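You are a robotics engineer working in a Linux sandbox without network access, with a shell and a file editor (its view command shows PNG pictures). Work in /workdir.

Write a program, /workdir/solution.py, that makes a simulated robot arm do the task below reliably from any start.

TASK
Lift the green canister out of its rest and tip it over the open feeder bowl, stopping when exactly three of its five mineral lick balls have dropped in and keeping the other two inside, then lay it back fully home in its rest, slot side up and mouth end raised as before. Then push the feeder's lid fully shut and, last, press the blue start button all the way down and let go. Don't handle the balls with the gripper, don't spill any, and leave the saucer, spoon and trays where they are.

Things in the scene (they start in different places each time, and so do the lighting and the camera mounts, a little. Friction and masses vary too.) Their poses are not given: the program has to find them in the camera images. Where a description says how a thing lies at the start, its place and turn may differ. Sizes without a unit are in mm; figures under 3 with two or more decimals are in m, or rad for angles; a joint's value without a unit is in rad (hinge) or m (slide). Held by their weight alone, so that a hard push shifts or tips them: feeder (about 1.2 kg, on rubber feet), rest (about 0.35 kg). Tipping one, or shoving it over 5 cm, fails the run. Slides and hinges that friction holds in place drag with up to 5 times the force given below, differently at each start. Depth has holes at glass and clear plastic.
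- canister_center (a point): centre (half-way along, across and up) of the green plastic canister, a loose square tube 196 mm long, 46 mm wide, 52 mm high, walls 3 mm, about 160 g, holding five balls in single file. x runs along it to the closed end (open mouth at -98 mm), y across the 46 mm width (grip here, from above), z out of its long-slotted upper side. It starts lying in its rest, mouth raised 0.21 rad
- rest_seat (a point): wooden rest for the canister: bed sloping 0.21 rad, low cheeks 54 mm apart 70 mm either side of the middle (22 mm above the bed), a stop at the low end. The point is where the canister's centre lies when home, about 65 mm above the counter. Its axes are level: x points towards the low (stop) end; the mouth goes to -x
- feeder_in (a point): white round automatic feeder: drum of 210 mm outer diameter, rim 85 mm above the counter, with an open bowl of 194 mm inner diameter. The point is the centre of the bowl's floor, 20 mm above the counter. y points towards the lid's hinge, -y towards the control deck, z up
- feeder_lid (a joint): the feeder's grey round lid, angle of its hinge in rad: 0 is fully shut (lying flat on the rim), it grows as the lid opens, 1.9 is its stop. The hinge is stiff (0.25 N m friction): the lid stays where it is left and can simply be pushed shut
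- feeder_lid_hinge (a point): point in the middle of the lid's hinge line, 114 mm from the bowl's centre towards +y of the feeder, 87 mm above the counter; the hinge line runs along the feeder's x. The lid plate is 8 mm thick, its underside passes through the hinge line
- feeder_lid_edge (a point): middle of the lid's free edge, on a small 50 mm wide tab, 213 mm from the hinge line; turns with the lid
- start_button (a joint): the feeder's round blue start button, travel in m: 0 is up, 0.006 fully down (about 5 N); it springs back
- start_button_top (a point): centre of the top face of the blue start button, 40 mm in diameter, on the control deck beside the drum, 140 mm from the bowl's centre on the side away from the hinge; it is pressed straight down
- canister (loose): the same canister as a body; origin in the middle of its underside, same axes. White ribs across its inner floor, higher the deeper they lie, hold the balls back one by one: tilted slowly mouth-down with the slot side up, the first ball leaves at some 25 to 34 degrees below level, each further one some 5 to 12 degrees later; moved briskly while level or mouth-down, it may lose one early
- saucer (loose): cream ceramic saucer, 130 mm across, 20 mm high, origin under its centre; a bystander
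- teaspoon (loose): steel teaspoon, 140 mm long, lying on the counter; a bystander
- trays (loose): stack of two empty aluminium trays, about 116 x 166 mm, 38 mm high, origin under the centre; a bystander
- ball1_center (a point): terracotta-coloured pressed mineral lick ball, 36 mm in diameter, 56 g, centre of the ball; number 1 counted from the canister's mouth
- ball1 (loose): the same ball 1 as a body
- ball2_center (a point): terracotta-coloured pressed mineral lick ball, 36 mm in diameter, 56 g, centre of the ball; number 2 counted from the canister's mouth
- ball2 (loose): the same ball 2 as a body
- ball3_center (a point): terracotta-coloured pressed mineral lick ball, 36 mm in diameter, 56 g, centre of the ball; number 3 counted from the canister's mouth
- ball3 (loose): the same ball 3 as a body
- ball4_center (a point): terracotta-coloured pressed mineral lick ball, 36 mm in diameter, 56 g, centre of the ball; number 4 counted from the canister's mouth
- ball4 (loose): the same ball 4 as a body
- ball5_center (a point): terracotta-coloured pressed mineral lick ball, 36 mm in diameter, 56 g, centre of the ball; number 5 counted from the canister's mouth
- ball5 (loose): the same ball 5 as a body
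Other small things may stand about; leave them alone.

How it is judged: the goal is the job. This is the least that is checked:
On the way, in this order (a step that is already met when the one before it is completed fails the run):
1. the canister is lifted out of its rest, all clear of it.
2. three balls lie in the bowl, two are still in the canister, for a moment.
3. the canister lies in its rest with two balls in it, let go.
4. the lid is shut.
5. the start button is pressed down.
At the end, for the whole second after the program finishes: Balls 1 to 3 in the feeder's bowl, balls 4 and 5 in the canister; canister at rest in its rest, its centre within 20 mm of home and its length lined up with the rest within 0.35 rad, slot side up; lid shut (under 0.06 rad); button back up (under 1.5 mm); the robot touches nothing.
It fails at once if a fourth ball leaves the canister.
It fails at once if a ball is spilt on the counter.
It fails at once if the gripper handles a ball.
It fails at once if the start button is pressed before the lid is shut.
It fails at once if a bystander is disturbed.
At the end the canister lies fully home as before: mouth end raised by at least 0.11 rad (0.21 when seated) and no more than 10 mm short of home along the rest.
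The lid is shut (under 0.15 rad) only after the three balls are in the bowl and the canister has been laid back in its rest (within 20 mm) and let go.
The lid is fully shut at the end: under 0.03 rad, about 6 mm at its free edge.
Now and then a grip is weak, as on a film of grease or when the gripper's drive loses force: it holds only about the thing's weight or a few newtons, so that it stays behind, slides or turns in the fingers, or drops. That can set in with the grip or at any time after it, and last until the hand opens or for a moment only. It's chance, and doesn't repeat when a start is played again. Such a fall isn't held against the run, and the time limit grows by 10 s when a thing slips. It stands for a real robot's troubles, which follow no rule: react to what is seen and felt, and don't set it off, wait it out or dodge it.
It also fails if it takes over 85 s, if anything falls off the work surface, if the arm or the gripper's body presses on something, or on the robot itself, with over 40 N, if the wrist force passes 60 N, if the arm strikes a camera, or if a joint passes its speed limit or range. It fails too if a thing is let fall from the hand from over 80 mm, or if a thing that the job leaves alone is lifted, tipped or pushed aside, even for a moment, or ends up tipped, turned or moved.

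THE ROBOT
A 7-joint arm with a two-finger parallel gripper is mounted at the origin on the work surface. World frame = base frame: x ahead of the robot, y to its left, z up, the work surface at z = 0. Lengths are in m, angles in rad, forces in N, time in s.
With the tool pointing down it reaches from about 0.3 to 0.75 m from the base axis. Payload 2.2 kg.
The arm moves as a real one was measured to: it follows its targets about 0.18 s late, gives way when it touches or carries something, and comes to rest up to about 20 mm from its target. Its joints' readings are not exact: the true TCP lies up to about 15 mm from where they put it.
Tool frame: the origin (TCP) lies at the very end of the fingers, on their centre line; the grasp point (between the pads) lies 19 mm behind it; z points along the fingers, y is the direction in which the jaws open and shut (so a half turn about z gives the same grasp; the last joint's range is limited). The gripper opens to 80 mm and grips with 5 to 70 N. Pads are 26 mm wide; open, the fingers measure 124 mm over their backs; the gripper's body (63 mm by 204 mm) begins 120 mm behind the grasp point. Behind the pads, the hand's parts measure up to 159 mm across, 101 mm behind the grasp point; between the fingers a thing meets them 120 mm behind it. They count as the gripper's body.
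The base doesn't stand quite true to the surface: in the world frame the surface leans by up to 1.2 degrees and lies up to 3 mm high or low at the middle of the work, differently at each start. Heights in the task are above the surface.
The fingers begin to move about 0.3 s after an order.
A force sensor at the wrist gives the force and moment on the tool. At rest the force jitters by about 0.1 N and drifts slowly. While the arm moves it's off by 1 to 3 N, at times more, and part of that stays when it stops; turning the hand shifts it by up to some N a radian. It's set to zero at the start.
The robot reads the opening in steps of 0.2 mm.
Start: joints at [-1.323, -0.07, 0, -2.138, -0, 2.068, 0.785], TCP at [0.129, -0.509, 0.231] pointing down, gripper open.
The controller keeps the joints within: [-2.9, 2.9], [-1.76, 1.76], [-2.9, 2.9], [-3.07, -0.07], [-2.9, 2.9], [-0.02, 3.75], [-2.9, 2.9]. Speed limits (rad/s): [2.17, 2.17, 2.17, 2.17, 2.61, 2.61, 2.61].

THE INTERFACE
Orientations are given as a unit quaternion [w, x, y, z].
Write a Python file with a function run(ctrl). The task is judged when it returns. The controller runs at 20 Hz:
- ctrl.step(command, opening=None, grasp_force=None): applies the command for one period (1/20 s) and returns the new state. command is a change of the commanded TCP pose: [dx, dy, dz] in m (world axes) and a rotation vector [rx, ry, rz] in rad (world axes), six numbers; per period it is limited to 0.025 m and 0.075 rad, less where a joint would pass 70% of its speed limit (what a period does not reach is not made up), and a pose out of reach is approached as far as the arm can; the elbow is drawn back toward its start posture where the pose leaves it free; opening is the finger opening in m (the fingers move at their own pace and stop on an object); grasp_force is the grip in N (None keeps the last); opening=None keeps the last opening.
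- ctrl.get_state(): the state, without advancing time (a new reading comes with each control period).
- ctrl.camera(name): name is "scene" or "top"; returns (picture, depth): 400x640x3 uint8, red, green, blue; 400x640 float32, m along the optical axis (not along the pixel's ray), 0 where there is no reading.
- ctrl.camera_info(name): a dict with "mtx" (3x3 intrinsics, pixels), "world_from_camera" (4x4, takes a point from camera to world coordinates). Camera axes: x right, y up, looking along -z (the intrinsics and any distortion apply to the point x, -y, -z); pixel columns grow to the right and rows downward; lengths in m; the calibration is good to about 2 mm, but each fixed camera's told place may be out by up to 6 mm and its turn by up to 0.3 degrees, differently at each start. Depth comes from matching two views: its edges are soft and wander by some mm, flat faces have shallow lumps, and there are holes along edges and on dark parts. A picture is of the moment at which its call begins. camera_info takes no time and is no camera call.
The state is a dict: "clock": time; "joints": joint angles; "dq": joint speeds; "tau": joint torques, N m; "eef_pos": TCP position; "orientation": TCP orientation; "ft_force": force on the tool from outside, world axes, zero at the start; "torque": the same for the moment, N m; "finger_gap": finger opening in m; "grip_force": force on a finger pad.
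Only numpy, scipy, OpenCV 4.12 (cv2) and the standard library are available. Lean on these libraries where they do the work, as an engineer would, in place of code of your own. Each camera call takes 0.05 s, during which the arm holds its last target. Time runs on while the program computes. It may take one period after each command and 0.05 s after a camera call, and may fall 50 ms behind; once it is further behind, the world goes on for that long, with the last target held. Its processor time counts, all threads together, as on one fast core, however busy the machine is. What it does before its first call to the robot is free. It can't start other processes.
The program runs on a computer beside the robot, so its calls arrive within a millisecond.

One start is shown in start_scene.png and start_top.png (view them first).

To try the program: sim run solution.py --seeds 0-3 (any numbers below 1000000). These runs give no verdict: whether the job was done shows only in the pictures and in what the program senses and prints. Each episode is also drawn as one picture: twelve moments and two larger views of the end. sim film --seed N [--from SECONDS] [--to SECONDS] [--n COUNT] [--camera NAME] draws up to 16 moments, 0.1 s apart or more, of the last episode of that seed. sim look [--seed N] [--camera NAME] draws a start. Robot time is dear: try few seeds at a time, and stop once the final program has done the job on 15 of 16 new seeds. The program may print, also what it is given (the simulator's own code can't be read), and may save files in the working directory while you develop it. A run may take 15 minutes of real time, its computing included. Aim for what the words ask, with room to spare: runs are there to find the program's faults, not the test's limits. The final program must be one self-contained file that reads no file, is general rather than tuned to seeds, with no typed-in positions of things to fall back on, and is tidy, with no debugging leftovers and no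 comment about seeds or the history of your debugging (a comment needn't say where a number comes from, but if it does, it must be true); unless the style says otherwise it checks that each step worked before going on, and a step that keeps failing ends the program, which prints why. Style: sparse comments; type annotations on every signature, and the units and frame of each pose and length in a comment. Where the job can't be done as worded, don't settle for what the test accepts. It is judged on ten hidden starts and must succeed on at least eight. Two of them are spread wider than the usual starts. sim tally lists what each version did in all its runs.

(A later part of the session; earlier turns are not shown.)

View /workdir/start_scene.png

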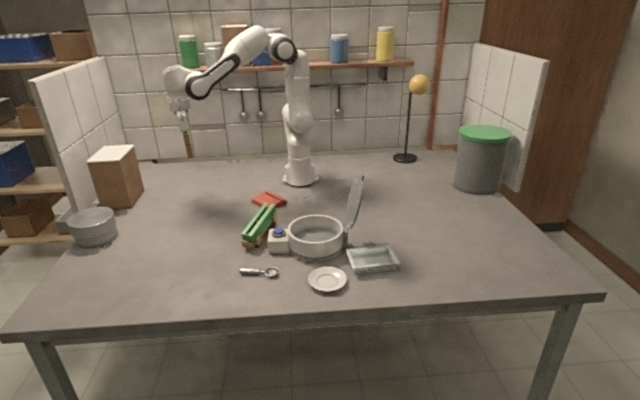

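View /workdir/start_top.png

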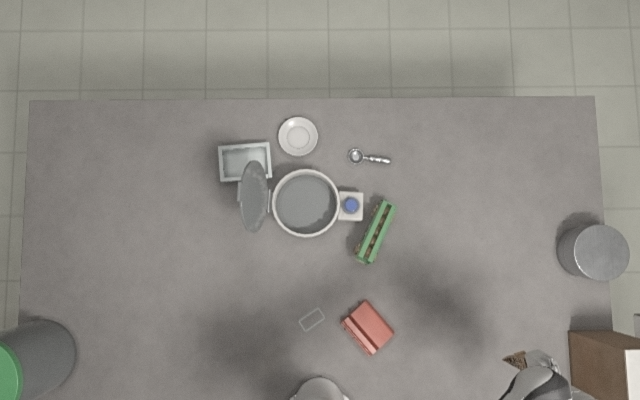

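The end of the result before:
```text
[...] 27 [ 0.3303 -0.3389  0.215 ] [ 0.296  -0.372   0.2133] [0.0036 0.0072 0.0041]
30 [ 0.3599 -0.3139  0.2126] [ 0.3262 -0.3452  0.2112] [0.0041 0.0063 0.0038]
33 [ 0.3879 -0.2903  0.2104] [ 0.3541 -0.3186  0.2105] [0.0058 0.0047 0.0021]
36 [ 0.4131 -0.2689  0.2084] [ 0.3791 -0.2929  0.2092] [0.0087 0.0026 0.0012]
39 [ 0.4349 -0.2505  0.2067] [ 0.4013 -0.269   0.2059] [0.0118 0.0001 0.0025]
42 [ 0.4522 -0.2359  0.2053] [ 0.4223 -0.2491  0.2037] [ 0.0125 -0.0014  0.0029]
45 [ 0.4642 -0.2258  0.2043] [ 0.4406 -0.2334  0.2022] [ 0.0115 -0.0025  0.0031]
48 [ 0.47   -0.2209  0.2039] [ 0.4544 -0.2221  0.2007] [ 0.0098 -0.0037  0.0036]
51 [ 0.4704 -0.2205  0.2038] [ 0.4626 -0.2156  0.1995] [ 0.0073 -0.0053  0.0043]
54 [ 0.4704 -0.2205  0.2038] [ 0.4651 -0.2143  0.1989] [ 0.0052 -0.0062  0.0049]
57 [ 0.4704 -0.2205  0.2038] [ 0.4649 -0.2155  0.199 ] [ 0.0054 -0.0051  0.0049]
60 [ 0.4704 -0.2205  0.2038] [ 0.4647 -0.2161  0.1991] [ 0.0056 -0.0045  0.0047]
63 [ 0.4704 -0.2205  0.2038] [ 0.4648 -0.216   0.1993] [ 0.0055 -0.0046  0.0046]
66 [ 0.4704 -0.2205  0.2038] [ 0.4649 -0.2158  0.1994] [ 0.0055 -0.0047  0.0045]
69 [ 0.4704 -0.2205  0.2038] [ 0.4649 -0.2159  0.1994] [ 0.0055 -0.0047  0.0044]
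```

```bash
cd /workdir; cat > p1.py <<'E'
"""Pour three of the canister's five balls into the feeder, put it back, shut the lid, press start.

Lengths are in m, angles in rad, forces in N and times in s. Poses are in the counter frame
unless a comment says otherwise: the robot's base frame, levelled so that the counter is z = 0.
"""
from __future__ import annotations

from collections import deque
from collections.abc import Callable
from dataclasses import dataclass
from itertools import product
from typing import Any

import cv2
import numpy as np
from scipy.optimize import least_squares
from scipy.spatial.transform import Rotation

Array = np.ndarray

PERIOD = 0.05
UP = np.array([0.0, 0.0, 1.0])
WORK_MIN, WORK_MAX = np.array([0.2, -0.6]), np.array([0.85, 0.6])  # m, searched part of the counter

CAN_HALF = np.array([0.098, 0.023, 0.026])  # m, canister frame (origin at its centre)
CAN_CORNERS = np.array(list(product((-1, 1), repeat=3))) * CAN_HALF
REST_SLOPE = 0.21  # rad
BALL_RADIUS = 0.018  # m
RIM_RADIUS, RIM_HEIGHT, FLOOR_HEIGHT = 0.101, 0.085, 0.020  # m, radius to the middle of the wall
HINGE = np.array([0.0, 0.114, 0.087])  # m, feeder frame (origin on the counter under the bowl's centre)
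BUTTON_DISTANCE = 0.140  # m, from the bowl's centre


class Failure(Exception):
    """A step that could not be completed."""


@dataclass(frozen=True)
class Pose:
    """Rigid transform: position in m and rotation, of a child frame in its parent frame."""

    pos: Array
    rot: Rotation

    def __mul__(self, other: Pose) -> Pose:
        return Pose(self.apply(other.pos), self.rot * other.rot)

    def inv(self) -> Pose:
        return Pose(-self.rot.inv().apply(self.pos), self.rot.inv())

    def apply(self, points: Array) -> Array:
        return points @ self.rot.as_matrix().T + self.pos

    def local(self, points: Array) -> Array:
        return (points - self.pos) @ self.rot.as_matrix()

    def axis(self, index: int) -> Array:
        return self.rot.as_matrix()[:, index]

    def shifted(self, shift: Array) -> Pose:
        return Pose(self.pos + shift, self.rot)

    def error_to(self, other: Pose) -> Array:
        """Translation (m) and rotation vector (rad) that lead to other, in the parent's axes."""
        return np.r_[other.pos - self.pos, (other.rot * self.rot.inv()).as_rotvec()]

    def moved(self, change: Array) -> Pose:
        """Inverse of error_to."""
        return Pose(self.pos + change[:3], Rotation.from_rotvec(change[3:]) * self.rot)

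    @property
    def heading(self) -> float:
        return float(np.arctan2(self.axis(0)[1], self.axis(0)[0]))

    @property
    def tilt(self) -> float:
        """Rise of the x axis above level, rad: for the canister, how far its mouth is down."""
        return float(np.arcsin(self.axis(0)[2]))


def attitude(heading: float, tilt: float = 0.0) -> Rotation:
    return Rotation.from_euler("ZY", [heading, -tilt])


def norm(vectors: Array) -> Array:
    return np.linalg.norm(vectors, axis=-1)


def blobs(mask: Array, least: int) -> list[Array]:
    """Masks of the connected parts with at least that many pixels, largest first."""
    _, labels, stats, _ = cv2.connectedComponentsWithStats(mask.astype(np.uint8))
    areas = stats[1:, cv2.CC_STAT_AREA]
    return [labels == i + 1 for i in np.argsort(-areas) if areas[i] >= least]


def grown(mask: Array, pixels: int) -> Array:
    """The mask dilated, or eroded if pixels is negative."""
    operation = cv2.dilate if pixels > 0 else cv2.erode
    return operation(mask.astype(np.uint8), np.ones((2 * abs(pixels) + 1,) * 2, np.uint8)) > 0


@dataclass
class View:
    """A cut-out of one picture."""

    camera: Camera
    corner: Array  # pixel (column, row) of the cut-out's first element
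    colour: Array  # red, green, blue as shares of their sum, the counter being neutral
    depth: Array  # m along the optical axis, NaN without a reading
    points: Array  # m, counter frame, NaN without a reading

    def green(self) -> Array:
        red, green, blue = np.moveaxis(self.colour, -1, 0)
        return green - np.maximum(red, blue) > 0.035

    def blue(self) -> Array:
        red, green, blue = np.moveaxis(self.colour, -1, 0)
        return blue - np.maximum(red, green) > 0.07

    def pixels(self, mask: Array) -> Array:
        return np.argwhere(mask)[:, ::-1] + self.corner


class Camera:
    """A fixed camera whose told pose is corrected so that it sees the counter at z = 0."""

    def __init__(self, ctrl: Any, name: str) -> None:
        self.ctrl, self.name = ctrl, name
        info = ctrl.camera_info(name)
        matrix, told = np.asarray(info["mtx"]), np.asarray(info["world_from_camera"])
        self.focal, self.centre = np.diag(matrix)[:2], matrix[:2, 2]  # pixels
        self.pose = Pose(told[:3, 3], Rotation.from_matrix(told[:3, :3] * [1, -1, -1]))  # z looks ahead
        picture, depth = ctrl.camera(name)
        self.size = np.array(depth.shape[::-1])
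        grid = np.stack(np.meshgrid(*map(np.arange, self.size)), axis=-1)
        self.rays = np.dstack([(grid - self.centre) / self.focal, np.ones(depth.shape)])

        picture, depth = picture[::3, ::3], depth[::3, ::3]
        points = self.pose.apply(self.rays[::3, ::3] * depth[..., None])
        inside = (depth > 0) & np.all((points[..., :2] > WORK_MIN) & (points[..., :2] < WORK_MAX), axis=-1)
        middle = (WORK_MIN + WORK_MAX) / 2
        points, picture = points[inside], picture[inside]
        design = np.c_[points[:, :2] - middle, np.ones(len(points))]
        plane = np.array([0.0, 0.0, np.median(points[:, 2])])
        for band in (0.02, 0.01, 0.007, 0.007):
            flat = np.abs(points[:, 2] - design @ plane) < band
            plane = np.linalg.lstsq(design[flat], points[flat, 2], rcond=None)[0]
        level = Rotation.from_rotvec([-plane[1], plane[0], 0.0])
        self.levelling = Pose(np.r_[middle, 0.0] - level.apply(np.r_[middle, plane[2]]), level)
        self.pose = self.levelling * self.pose
        white = np.median(picture[flat], axis=0)
        self.gain = white.mean() / white

    def project(self, points: Array) -> Array:
        local = self.pose.local(points)
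        return local[..., :2] / local[..., 2:] * self.focal + self.centre

    def onto_level(self, pixels: Array, height: float) -> Array:
        """Where the pixels' rays meet the level plane at that height; m, counter frame."""
        rays = self.pose.rot.apply(np.c_[(pixels - self.centre) / self.focal, np.ones(len(pixels))])
        return self.pose.pos + rays * (height - self.pose.pos[2]) / rays[:, 2:]

    def look(self, centre: Array, radius: float) -> View:
        """Take a picture and cut out what shows the sphere (m, counter frame)."""
        picture, depth = self.ctrl.camera(self.name)
        half = radius * self.focal / self.pose.local(centre)[2]
        first, last = (np.clip(self.project(centre) + side * half, 0, self.size).astype(int) for side in (-1, 1))
        window = np.s_[first[1]:last[1], first[0]:last[0]]
        colour = picture[window] * self.gain + 8.0  # the offset keeps dark noise colourless
        depth = np.where(depth[window] > 0, depth[window], np.nan)
        points = self.pose.apply(self.rays[window] * depth[..., None])
        return View(self, first, colour / colour.sum(-1, keepdims=True), depth, points)


def box_distance(points: Array, half: Array) -> Array:
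    """Signed distance (m) from a box centred on the origin of the points' frame."""
    excess = np.abs(points) - half
    return norm(np.maximum(excess, 0)) + np.minimum(excess.max(-1), 0)


def outline_distance(pixels: Array, corners: Array) -> Array:
    """Signed distance in pixels from the convex hull of the corners, positive outside."""
    hull = corners[cv2.convexHull(corners.astype(np.float32), returnPoints=False)[:, 0]]
    edges = np.roll(hull, -1, axis=0) - hull
    normals = edges[:, ::-1] * [1, -1] / norm(edges)[:, None]
    return (pixels @ normals.T - np.sum(hull * normals, axis=1)).max(axis=1)


def canister_mask(view: View, guess: Pose, margin: float) -> Array:
    """Green patches that lie within the margin (m) of the guessed canister."""
    near = box_distance(guess.local(view.points), CAN_HALF) < margin
    mask = np.zeros(near.shape, bool)
    for part in blobs(view.green(), 8):
        if near[part].mean() > 0.25:
            mask |= part
    return mask


def fit_canister(views: list[View], guess: Pose, freedom: Array, margin: float = 0.04) -> tuple[Pose, float]:
    """Fit the canister's box to its outlines and depth points.

    freedom is how far the six coordinates of guess.moved may be off (m, rad).
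    Returns the pose and the share of the depth points that lie on it.
    """
    surface, outlines = [np.empty((0, 3))], []
    for view in views:
        mask = canister_mask(view, guess, margin)
        if mask.sum() < 30:
            continue
        surface.append(view.points[grown(mask, -1) & np.isfinite(view.depth)])
        edge = view.pixels(mask & ~grown(mask, -1)).astype(float)
        outlines.append((view.camera, edge[outline_distance(edge, edge) > -1.5]))
    points = np.concatenate(surface)
    if len(points) < 15:
        return guess, 0.0
    points = points[::len(points) // 150 + 1]

    def residuals(change: Array, scale: float) -> Array:
        pose = guess.moved(change * freedom)
        off = box_distance(pose.local(points), CAN_HALF) / 0.005
        parts = [change, off / (1 + (off / scale) ** 2) ** 0.25]
        for camera, edge in outlines:
            off = outline_distance(edge, camera.project(pose.apply(CAN_CORNERS))) + 0.5
            # An edge inside the outline may belong to something that hides the canister.
            parts.append(np.where(off > 0, off, off / np.hypot(1, off / scale)))
        return np.concatenate(parts)

    change = np.zeros(6)
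    for scale in (4.0, 1.0):
        change = least_squares(residuals, change, args=(scale,), ftol=1e-3, max_nfev=15).x
    pose = guess.moved(change * freedom)
    return pose, float(np.mean(np.abs(box_distance(pose.local(points), CAN_HALF)) < 0.008))


def in_work_area(view: View, low: float, high: float) -> Array:
    return np.all((view.points > np.r_[WORK_MIN, low]) & (view.points < np.r_[WORK_MAX, high]), axis=-1)


def find_canister(top: View, heading: float | None = None) -> Pose:
    """Pose of the lying canister. If it lies level, heading (rad) tells its ends apart."""
    for part in blobs(top.green() & in_work_area(top, 0.02, 0.2), 150):
        points = top.points[part]
        (x, y), size, degrees = cv2.minAreaRect(points[:, :2].astype(np.float32))
        if not 0.16 < max(size) < 0.23 or min(size) > 0.09:
            continue
        angle = np.radians(degrees + (90 if size[1] > size[0] else 0))
        along = (points[:, :2] - [x, y]) @ [np.cos(angle), np.sin(angle)]
        slope, height = np.polyfit(along, points[:, 2], 1)
        if slope > 0 if heading is None else np.cos(angle - heading) < 0:
            angle, slope = angle + np.pi, -slope
        guess = Pose(np.array([x, y, height - CAN_HALF[2]]), attitude(angle, np.arctan(slope)))
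        pose, share = fit_canister([top], guess, np.array([0.02, 0.02, 0.02, 0.02, 0.02, 0.1]))
        if share > 0.6:
            return pose
    raise Failure("the canister is not to be seen")


def find_feeder(top: View) -> tuple[Pose, Array]:
    """The feeder's pose and the centre of its button's top (m)."""
    band = top.points[in_work_area(top, RIM_HEIGHT - 0.015, RIM_HEIGHT + 0.01)][:, :2]
    for part in blobs(top.blue() & in_work_area(top, 0.05, 0.13), 40):
        height = float(np.median(top.points[grown(part, -2), 2]))
        button = top.camera.onto_level(top.pixels(part), height).mean(axis=0)
        near = band[norm(band - button[:2]) < BUTTON_DISTANCE + RIM_RADIUS + 0.02]
        angles = np.linspace(0, 2 * np.pi, 120, endpoint=False)
        centres = button[:2] + BUTTON_DISTANCE * np.c_[np.cos(angles), np.sin(angles)]
        votes = (np.abs(norm(near - centres[:, None]) - RIM_RADIUS) < 0.007).sum(axis=1)
        if votes.max() < 150:
            continue
        centre = least_squares(lambda c: norm(near - c) - RIM_RADIUS, centres[votes.argmax()],
                               loss="arctan", f_scale=0.005).x
        x, y = centre - button[:2]
        return Pose(np.r_[centre, 0.0], attitude(np.arctan2(-x, y))), button
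    raise Failure("the feeder is not to be seen")


def lid_angle(views: list[View], feeder: Pose) -> float:
    """The hinge angle at which most depth points lie on the lid's plate."""
    points = np.concatenate([feeder.local(view.points).reshape(-1, 3) for view in views]) - HINGE
    radius = np.hypot(points[:, 1], points[:, 2])
    on_disc = (np.hypot(points[:, 0], radius - HINGE[1]) < 0.085) & (radius > 0.06)
    angles = np.arctan2(points[on_disc, 2], -points[on_disc, 1]) - 0.004 / radius[on_disc]
    angles = angles[(angles > -0.1) & (angles < 2.05)]
    if len(angles) < 40:
        raise Failure("the lid is not to be seen")
    trials = np.arange(0.0, 2.0, 0.02)
    best = trials[(np.abs(angles - trials[:, None]) < 0.05).sum(axis=1).argmax()]
    return float(np.median(angles[np.abs(angles - best) < 0.08]))
E
cat > t1.py <<'E'
from p1 import *
import time
class Fake:
    def __init__(s,i): s.d=dict(np.load(f"data/start{i}.npz")); s.k=0
    def camera_info(s,n): return dict(mtx=s.d[n+"_K"],world_from_camera=s.d[n+"_T"])
    def camera(s,n): return s.d[n+"_rgb"][s.k],s.d[n+"_d"][s.k]
np.set_printoptions(precision=4,suppress=True,linewidth=200)
ims=[]
for i in range(8):
    c=Fake(i); t=time.time(); top,sc=Camera(c,"top"),Camera(c,"scene")
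    row=[]
    for c.k in (0,1):
        mid=np.array([.525,0,0]); tv,sv=top.look(mid,.6),sc.look(mid,.6)
        can=find_canister(tv); fe,b=find_feeder(tv)
        t0=time.time();cs,sh=fit_canister([sv],can,np.array([.03,.03,.03,1e-3,1e-3,1e-3]));t1=time.time()-t0
        cf,sh2=fit_canister([sv],can,np.array([.03,.03,.03,.2,.2,.2]))
        bs=[p for p in blobs(sv.blue()&in_work_area(sv,.05,.13),10)][0]
        print(i,can.pos,np.array([can.heading,can.tilt]),"sc",cs.pos-can.pos,round(sh,2),can.error_to(cf)[3:],"F",fe.pos[:2],round(fe.heading,3),round(b[2],4),round(norm((b-fe.pos)[:2]),4),round(lid_angle([tv],fe),3),round(lid_angle([sv],fe),3),"bsc",sc.onto_level(sv.pixels(bs),b[2]-.003).mean(0)[:2]-b[:2],round(time.time()-t,2),round(t1,3)); t=time.time()
    for cam,v,p in ((top,tv,can),(sc,sv,cs)):
        u=cam.project(p.pos).astype(int); im=c.camera(cam.name)[0][...,::-1].copy()
        m=np.zeros((400,640),bool); px=v.pixels(canister_mask(v,p,.04)); m[px[:,1],px[:,0]]=1
        im2=im.copy(); im2[m]=(255,0,255)
        o=[]
        for x in (im,im2):
            x=cv2.resize(x[u[1]-40:u[1]+40,u[0]-20:u[0]+20],None,fx=6,fy=6,interpolation=cv2.INTER_NEAREST)
            h=cv2.convexHull(((cam.project(p.apply(CAN_CORNERS))-u+[20.5,40.5])*6).astype(np.int32)); cv2.polylines(x,[h],True,(0,255,255)); o.append(x)
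        row.append(o)
    ims.append(np.vstack([row[0][1],row[1][0],row[1][1]]))
cv2.imwrite("a.png",np.hstack(ims))
E
OMP_NUM_THREADS=1 python3 t1.py
```

View /workdir/a.png

```text
0 [ 0.457  -0.2748  0.0635] [-0.152  -0.2113] sc [-0.0117  0.0022 -0.0016] 0.78 [ 0.0212 -0.009  -0.0097] F [0.4994 0.2203] -0.207 0.0822 0.1394 1.781 1.789 bsc [-0.0017  0.0011] 0.29 0.04
0 [ 0.4564 -0.2748  0.0632] [-0.146  -0.1802] sc [-0.0111  0.0023 -0.0012] 0.74 [ 0.0088  0.0237 -0.0139] F [0.4987 0.2208] -0.202 0.0825 0.1397 1.781 1.775 bsc [-0.0011  0.0013] 0.17 0.026
1 [ 0.5558 -0.1338  0.0636] [-0.1486 -0.1936] sc [ 0.0035 -0.0092 -0.003 ] 0.91 [-0.0637  0.017   0.0106] F [0.5638 0.1323] 0.181 0.0812 0.1396 1.644 1.563 bsc [ 0.009  -0.0103] 0.27 0.04
1 [ 0.5559 -0.1339  0.0627] [-0.1451 -0.1738] sc [-0.0003 -0.0084 -0.0009] 0.86 [-0.0394  0.0393  0.0106] F [0.5648 0.132 ] 0.173 0.0797 0.1391 1.65 1.566 bsc [ 0.0089 -0.0099] 0.18 0.038
2 [ 0.5706 -0.2193  0.0635] [-0.3208 -0.1954] sc [-0.0123  0.0071  0.0014] 0.84 [-0.0107 -0.0346  0.0002] F [0.511  0.0592] -0.168 0.082 0.1406 1.718 1.757 bsc [0.001 0.004] 0.25 0.039
2 [ 0.5707 -0.2194  0.0628] [-0.3197 -0.2001] sc [-0.0121  0.0057  0.0001] 0.84 [-0.0133  0.0006 -0.0165] F [0.5108 0.0589] -0.167 0.0814 0.1402 1.724 1.753 bsc [0.0012 0.005 ] 0.19 0.034
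3 [ 0.4897 -0.2589  0.0652] [-0.0104 -0.1846] sc [-0.      0.0015 -0.0057] 0.9 [ 0.072  -0.0171 -0.0475] F [0.5157 0.0924] 0.024 0.0824 0.14 1.594 1.596 bsc [0.0187 0.004 ] 0.21 0.032
3 [ 0.4897 -0.2592  0.0647] [-0.0158 -0.2025] sc [ 0.0003  0.0021 -0.006 ] 0.78 [ 0.0326 -0.0056 -0.0443] F [0.5155 0.0924] 0.024 0.0817 0.14 1.591 1.6 bsc [0.0164 0.0035] 0.2 0.033
4 [ 0.4774 -0.1552  0.064 ] [ 0.056  -0.1939] sc [0.0029 0.0055 0.0258] 1.0 [-0.0392  0.0354  0.0209] F [0.4699 0.1367] -0.178 0.0841 0.1397 1.724 1.706 bsc [ 0.008  -0.0023] 0.24 0.036
4 [ 0.4772 -0.1551  0.0642] [ 0.0566 -0.1793] sc [0.0026 0.0057 0.0249] 1.0 [-0.0092 -0.0139  0.0278] F [0.4703 0.1366] -0.181 0.0832 0.1398 1.729 1.707 bsc [ 0.0062 -0.0022] 0.18 0.025
5 [ 0.4769 -0.1514  0.0636] [-0.4709 -0.1951] sc [-0.0019 -0.0034 -0.0027] 0.89 [-0.1097  0.0144  0.0149] F [0.6207 0.2007] -0.084 0.0803 0.1408 1.593 1.521 bsc [ 0.0005 -0.005 ] 0.2 0.029
5 [ 0.4769 -0.1514  0.0642] [-0.473  -0.1969] sc [-0.0036 -0.0032 -0.0041] 0.88 [-0.1211  0.0159  0.0301] F [0.6212 0.2003] -0.088 0.0819 0.1403 1.596 1.548 bsc [ 0.0039 -0.0046] 0.15 0.027
Traceback (most recent call last):
  File "/workdir/t1.py", line 17, in <module>
    bs=[p for p in blobs(sv.blue()&in_work_area(sv,.05,.13),10)][0]
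       ~~~~~~~~~~~~~~~~~~~~~~~~~~~~~~~~~~~~~~~~~~~~~~~~~~~~~~~~~^^^
IndexError: list index out of range
```

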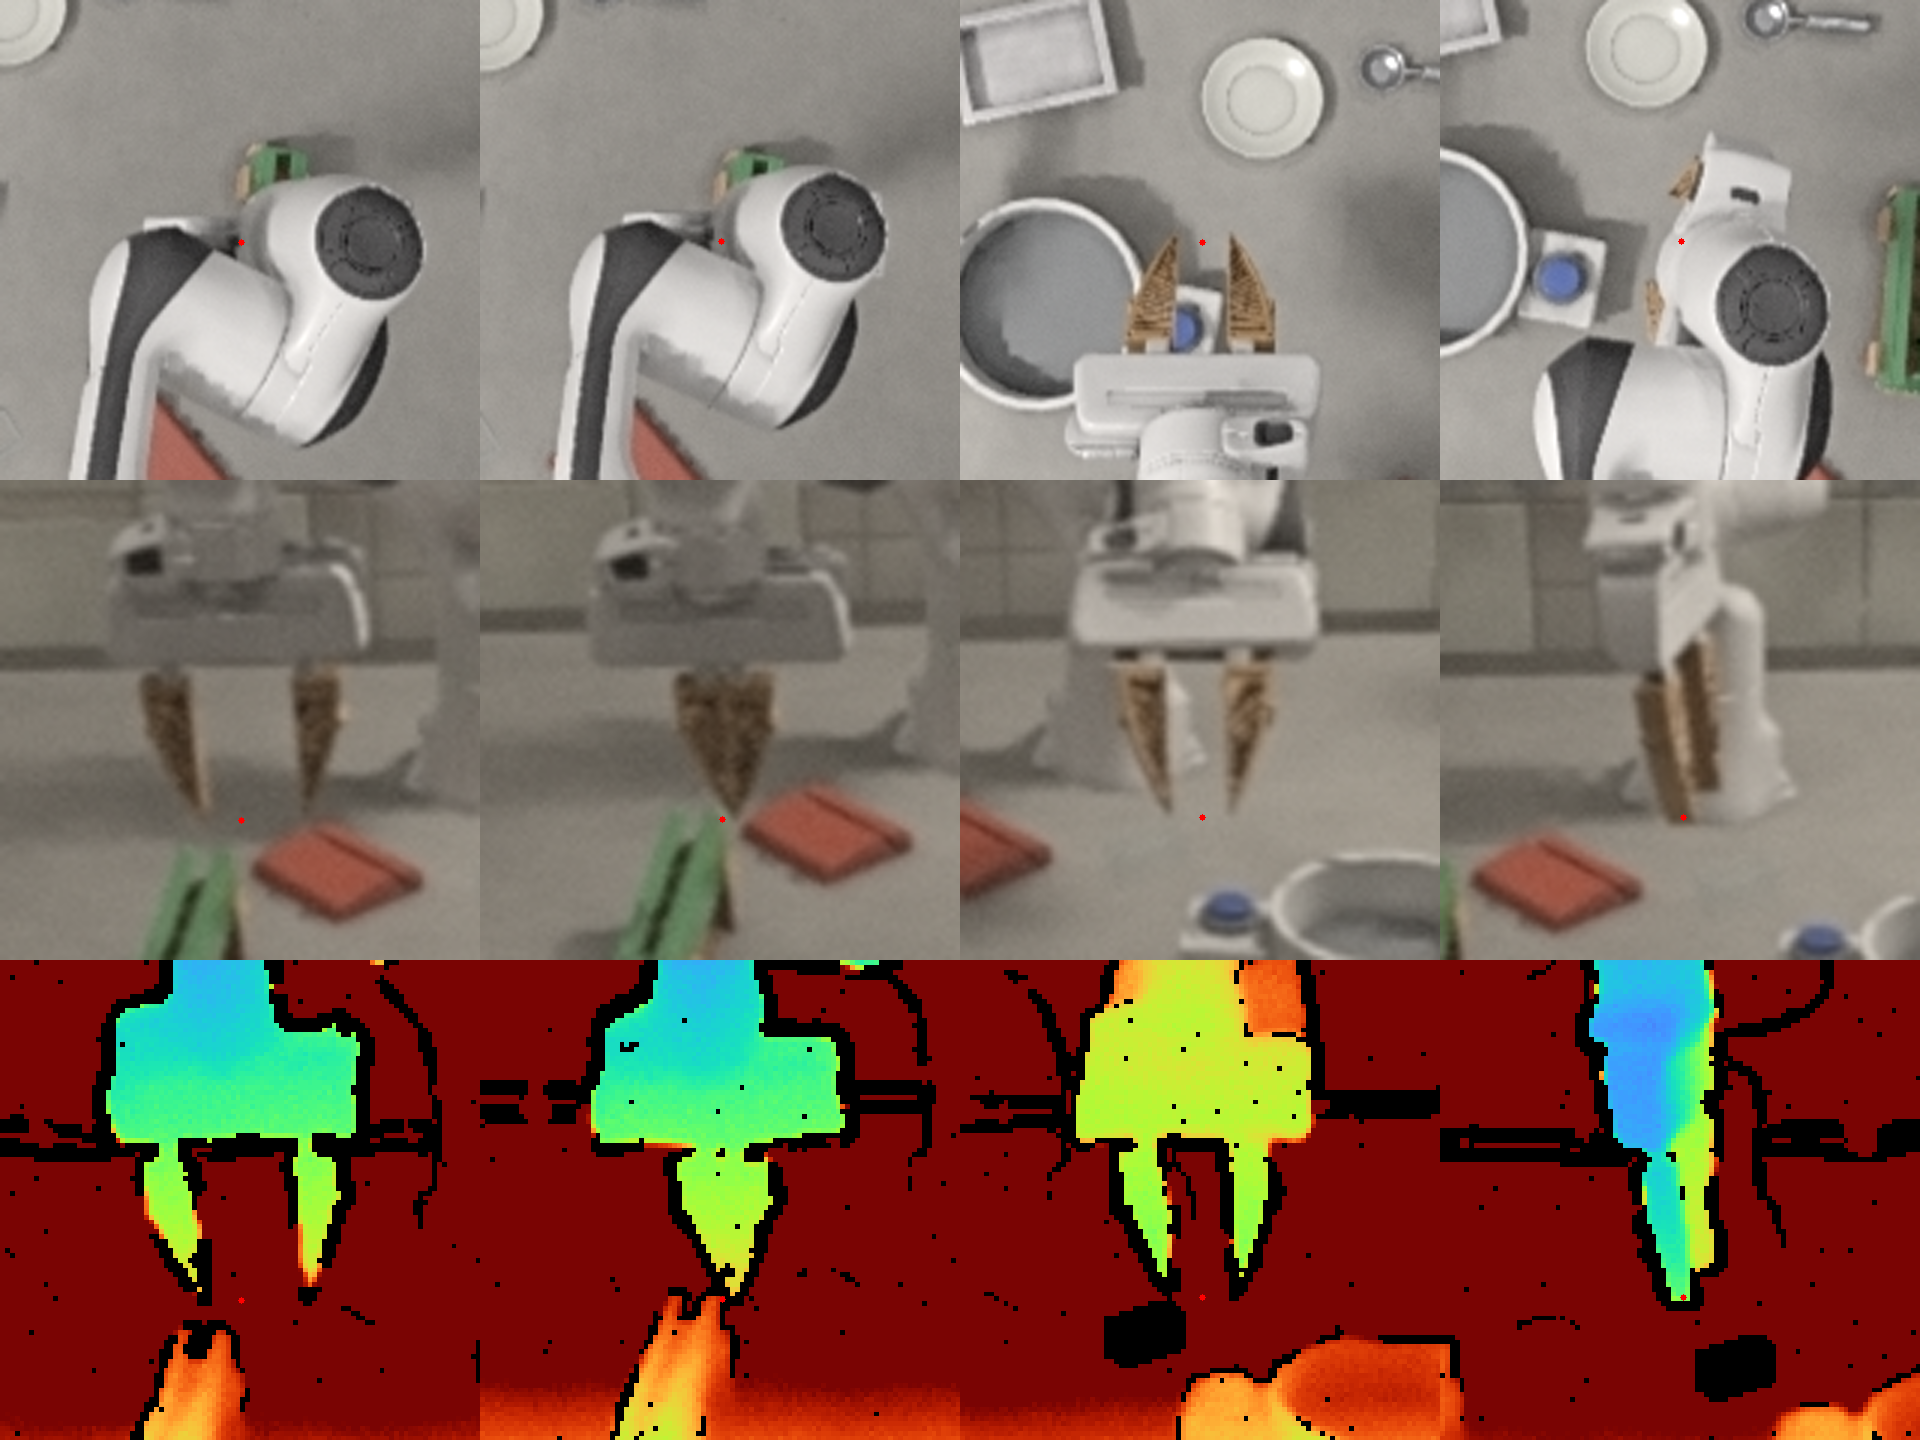

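```bash
cd /workdir; cat >> p1.py <<'E'


def align_on_drum(view: View, feeder: Pose) -> None:
    """Shift the view's camera so that it sees the feeder's wall where the other camera does."""
    points = view.points[in_work_area(view, 0.04, 0.07)][:, :2] - feeder.pos[:2]
    points = points[np.abs(norm(points) - RIM_RADIUS) < 0.03]
    facing = np.sign(points @ (view.camera.pose.pos - feeder.pos)[:2])
    centre = np.zeros(2)
    for scale in (0.015, 0.005):
        centre = least_squares(lambda c: norm(points - c) - RIM_RADIUS - 0.004 * facing, centre,
                               loss="arctan", f_scale=scale).x
    view.camera.pose = view.camera.pose.shifted(np.r_[-centre, 0.0])
E
python3 - <<'E'
s=open("t1.py").read()
s=s.replace("        t0=time","        p0=sc.pose.pos;align_on_drum(sv,fe);dsh=sc.pose.pos-p0;sv=sc.look(mid,.6)\n        t0=time")
s=s.replace("        bs=[p for p in blobs(sv.blue()&in_work_area(sv,.05,.13),10)][0]\n","").replace('sc.onto_level(sv.pixels(bs),b[2]-.003).mean(0)[:2]-b[:2]','dsh').replace("(sc,sv,cs)","(sc,sv,can)")
s=s.replace("row[0][1],row[1][0],row[1][1]]","row[0][1],row[1][0][80:400],row[1][1][80:400]]")
open("t1.py","w").write(s)
E
OMP_NUM_THREADS=1 python3 t1.py
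```

View /workdir/a.png

```text
0 [ 0.457  -0.2748  0.0635] [-0.152  -0.2113] sc [-0.0029  0.0014 -0.0016] 0.78 [ 0.0225 -0.0102 -0.0093] F [0.4994 0.2203] -0.207 0.0822 0.1394 1.781 1.797 bsc [ 0.0089 -0.0008  0.    ] 0.25 0.036
0 [ 0.4564 -0.2748  0.0632] [-0.146  -0.1802] sc [-0.0028  0.0027 -0.0012] 0.74 [ 0.0088  0.0236 -0.0139] F [0.4987 0.2208] -0.202 0.0825 0.1397 1.781 1.789 bsc [-0.0006  0.0012  0.    ] 0.2 0.029
1 [ 0.5558 -0.1338  0.0636] [-0.1486 -0.1936] sc [-0.0021  0.0039 -0.003 ] 0.91 [-0.0641  0.0172  0.0105] F [0.5638 0.1323] 0.181 0.0812 0.1396 1.644 1.663 bsc [-0.0056  0.0131  0.    ] 0.25 0.035
1 [ 0.5559 -0.1339  0.0627] [-0.1451 -0.1738] sc [-0.0043  0.0048 -0.0011] 0.86 [-0.0415  0.0401  0.0102] F [0.5648 0.132 ] 0.173 0.0797 0.1391 1.65 1.667 bsc [0.0015 0.0001 0.    ] 0.2 0.033
2 [ 0.5706 -0.2193  0.0635] [-0.3208 -0.1954] sc [-0.0048  0.0047  0.0015] 0.84 [-0.0107 -0.0346  0.0002] F [0.511  0.0592] -0.168 0.082 0.1406 1.718 1.747 bsc [ 0.0075 -0.0024  0.    ] 0.23 0.026
2 [ 0.5707 -0.2194  0.0628] [-0.3197 -0.2001] sc [-0.0048  0.0038  0.0001] 0.84 [-0.0132  0.0005 -0.0165] F [0.5108 0.0589] -0.167 0.0814 0.1402 1.724 1.748 bsc [-0.0002  0.0005  0.    ] 0.18 0.026
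3 [ 0.4897 -0.2589  0.0652] [-0.0104 -0.1846] sc [-0.0056  0.0025 -0.0057] 0.9 [ 0.0717 -0.0164 -0.0475] F [0.5157 0.0924] 0.024 0.0824 0.14 1.594 1.605 bsc [-0.0056  0.001   0.    ] 0.22 0.032
3 [ 0.4897 -0.2592  0.0647] [-0.0158 -0.2025] sc [-0.0039  0.0008 -0.006 ] 0.78 [ 0.0326 -0.0056 -0.0443] F [0.5155 0.0924] 0.024 0.0817 0.14 1.591 1.593 bsc [ 0.0014 -0.0022  0.    ] 0.2 0.032
4 [ 0.4774 -0.1552  0.064 ] [ 0.056  -0.1939] sc [0.0048 0.002  0.0254] 1.0 [-0.0314  0.0341  0.021 ] F [0.4699 0.1367] -0.178 0.0841 0.1397 1.724 1.74 bsc [0.0015 0.0042 0.    ] 0.18 0.027
4 [ 0.4772 -0.1551  0.0642] [ 0.0566 -0.1793] sc [0.0053 0.0089 0.0248] 1.0 [-0.0051 -0.0166  0.0301] F [0.4703 0.1366] -0.181 0.0832 0.1398 1.729 1.733 bsc [ 0.0012 -0.001   0.    ] 0.16 0.026
5 [ 0.4769 -0.1514  0.0636] [-0.4709 -0.1951] sc [-0.0004  0.0039 -0.0027] 0.89 [-0.1095  0.0144  0.0149] F [0.6207 0.2007] -0.084 0.0803 0.1408 1.593 1.581 bsc [0.0015 0.0073 0.    ] 0.19 0.025
5 [ 0.4769 -0.1514  0.0642] [-0.473  -0.1969] sc [-0.0013  0.0046 -0.0042] 0.88 [-0.1212  0.0159  0.0301] F [0.6212 0.2003] -0.088 0.0819 0.1403 1.596 1.607 bsc [0.0007 0.0005 0.    ] 0.22 0.036
6 [ 0.5178 -0.3511  0.0649] [-0.0662 -0.189 ] sc [-0.0012  0.0002 -0.0021] 0.94 [-0.0113  0.0126  0.0149] F [0.4366 0.2313] -0.046 0.0837 0.1385 1.831 1.813 bsc [-0.0043 -0.0009  0.    ] 0.16 0.018
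6 [ 0.5175 -0.3513  0.0638] [-0.0604 -0.1844] sc [-0.0007  0.0016 -0.0006] 0.95 [0.0002 0.0151 0.0109] F [0.4364 0.2319] -0.045 0.0832 0.1392 1.825 1.809 bsc [-0.      0.0007  0.    ] 0.13 0.019
7 [ 0.4488 -0.3314  0.0643] [ 0.0345 -0.1901] sc [-0.0052 -0.0006 -0.    ] 0.95 [ 0.0515  0.0129 -0.0433] F [0.4207 0.266 ] -0.125 0.0804 0.1403 1.647 1.658 bsc [ 0.0044 -0.0064  0.    ] 0.22 0.029
7 [ 0.4489 -0.3315  0.064 ] [ 0.0333 -0.2005] sc [-0.0042 -0.0025 -0.0007] 0.93 [ 0.0479 -0.012  -0.0416] F [0.4201 0.2651] -0.121 0.0812 0.1394 1.656 1.667 bsc [ 0.0006 -0.0018  0.    ] 0.13 0.02
```

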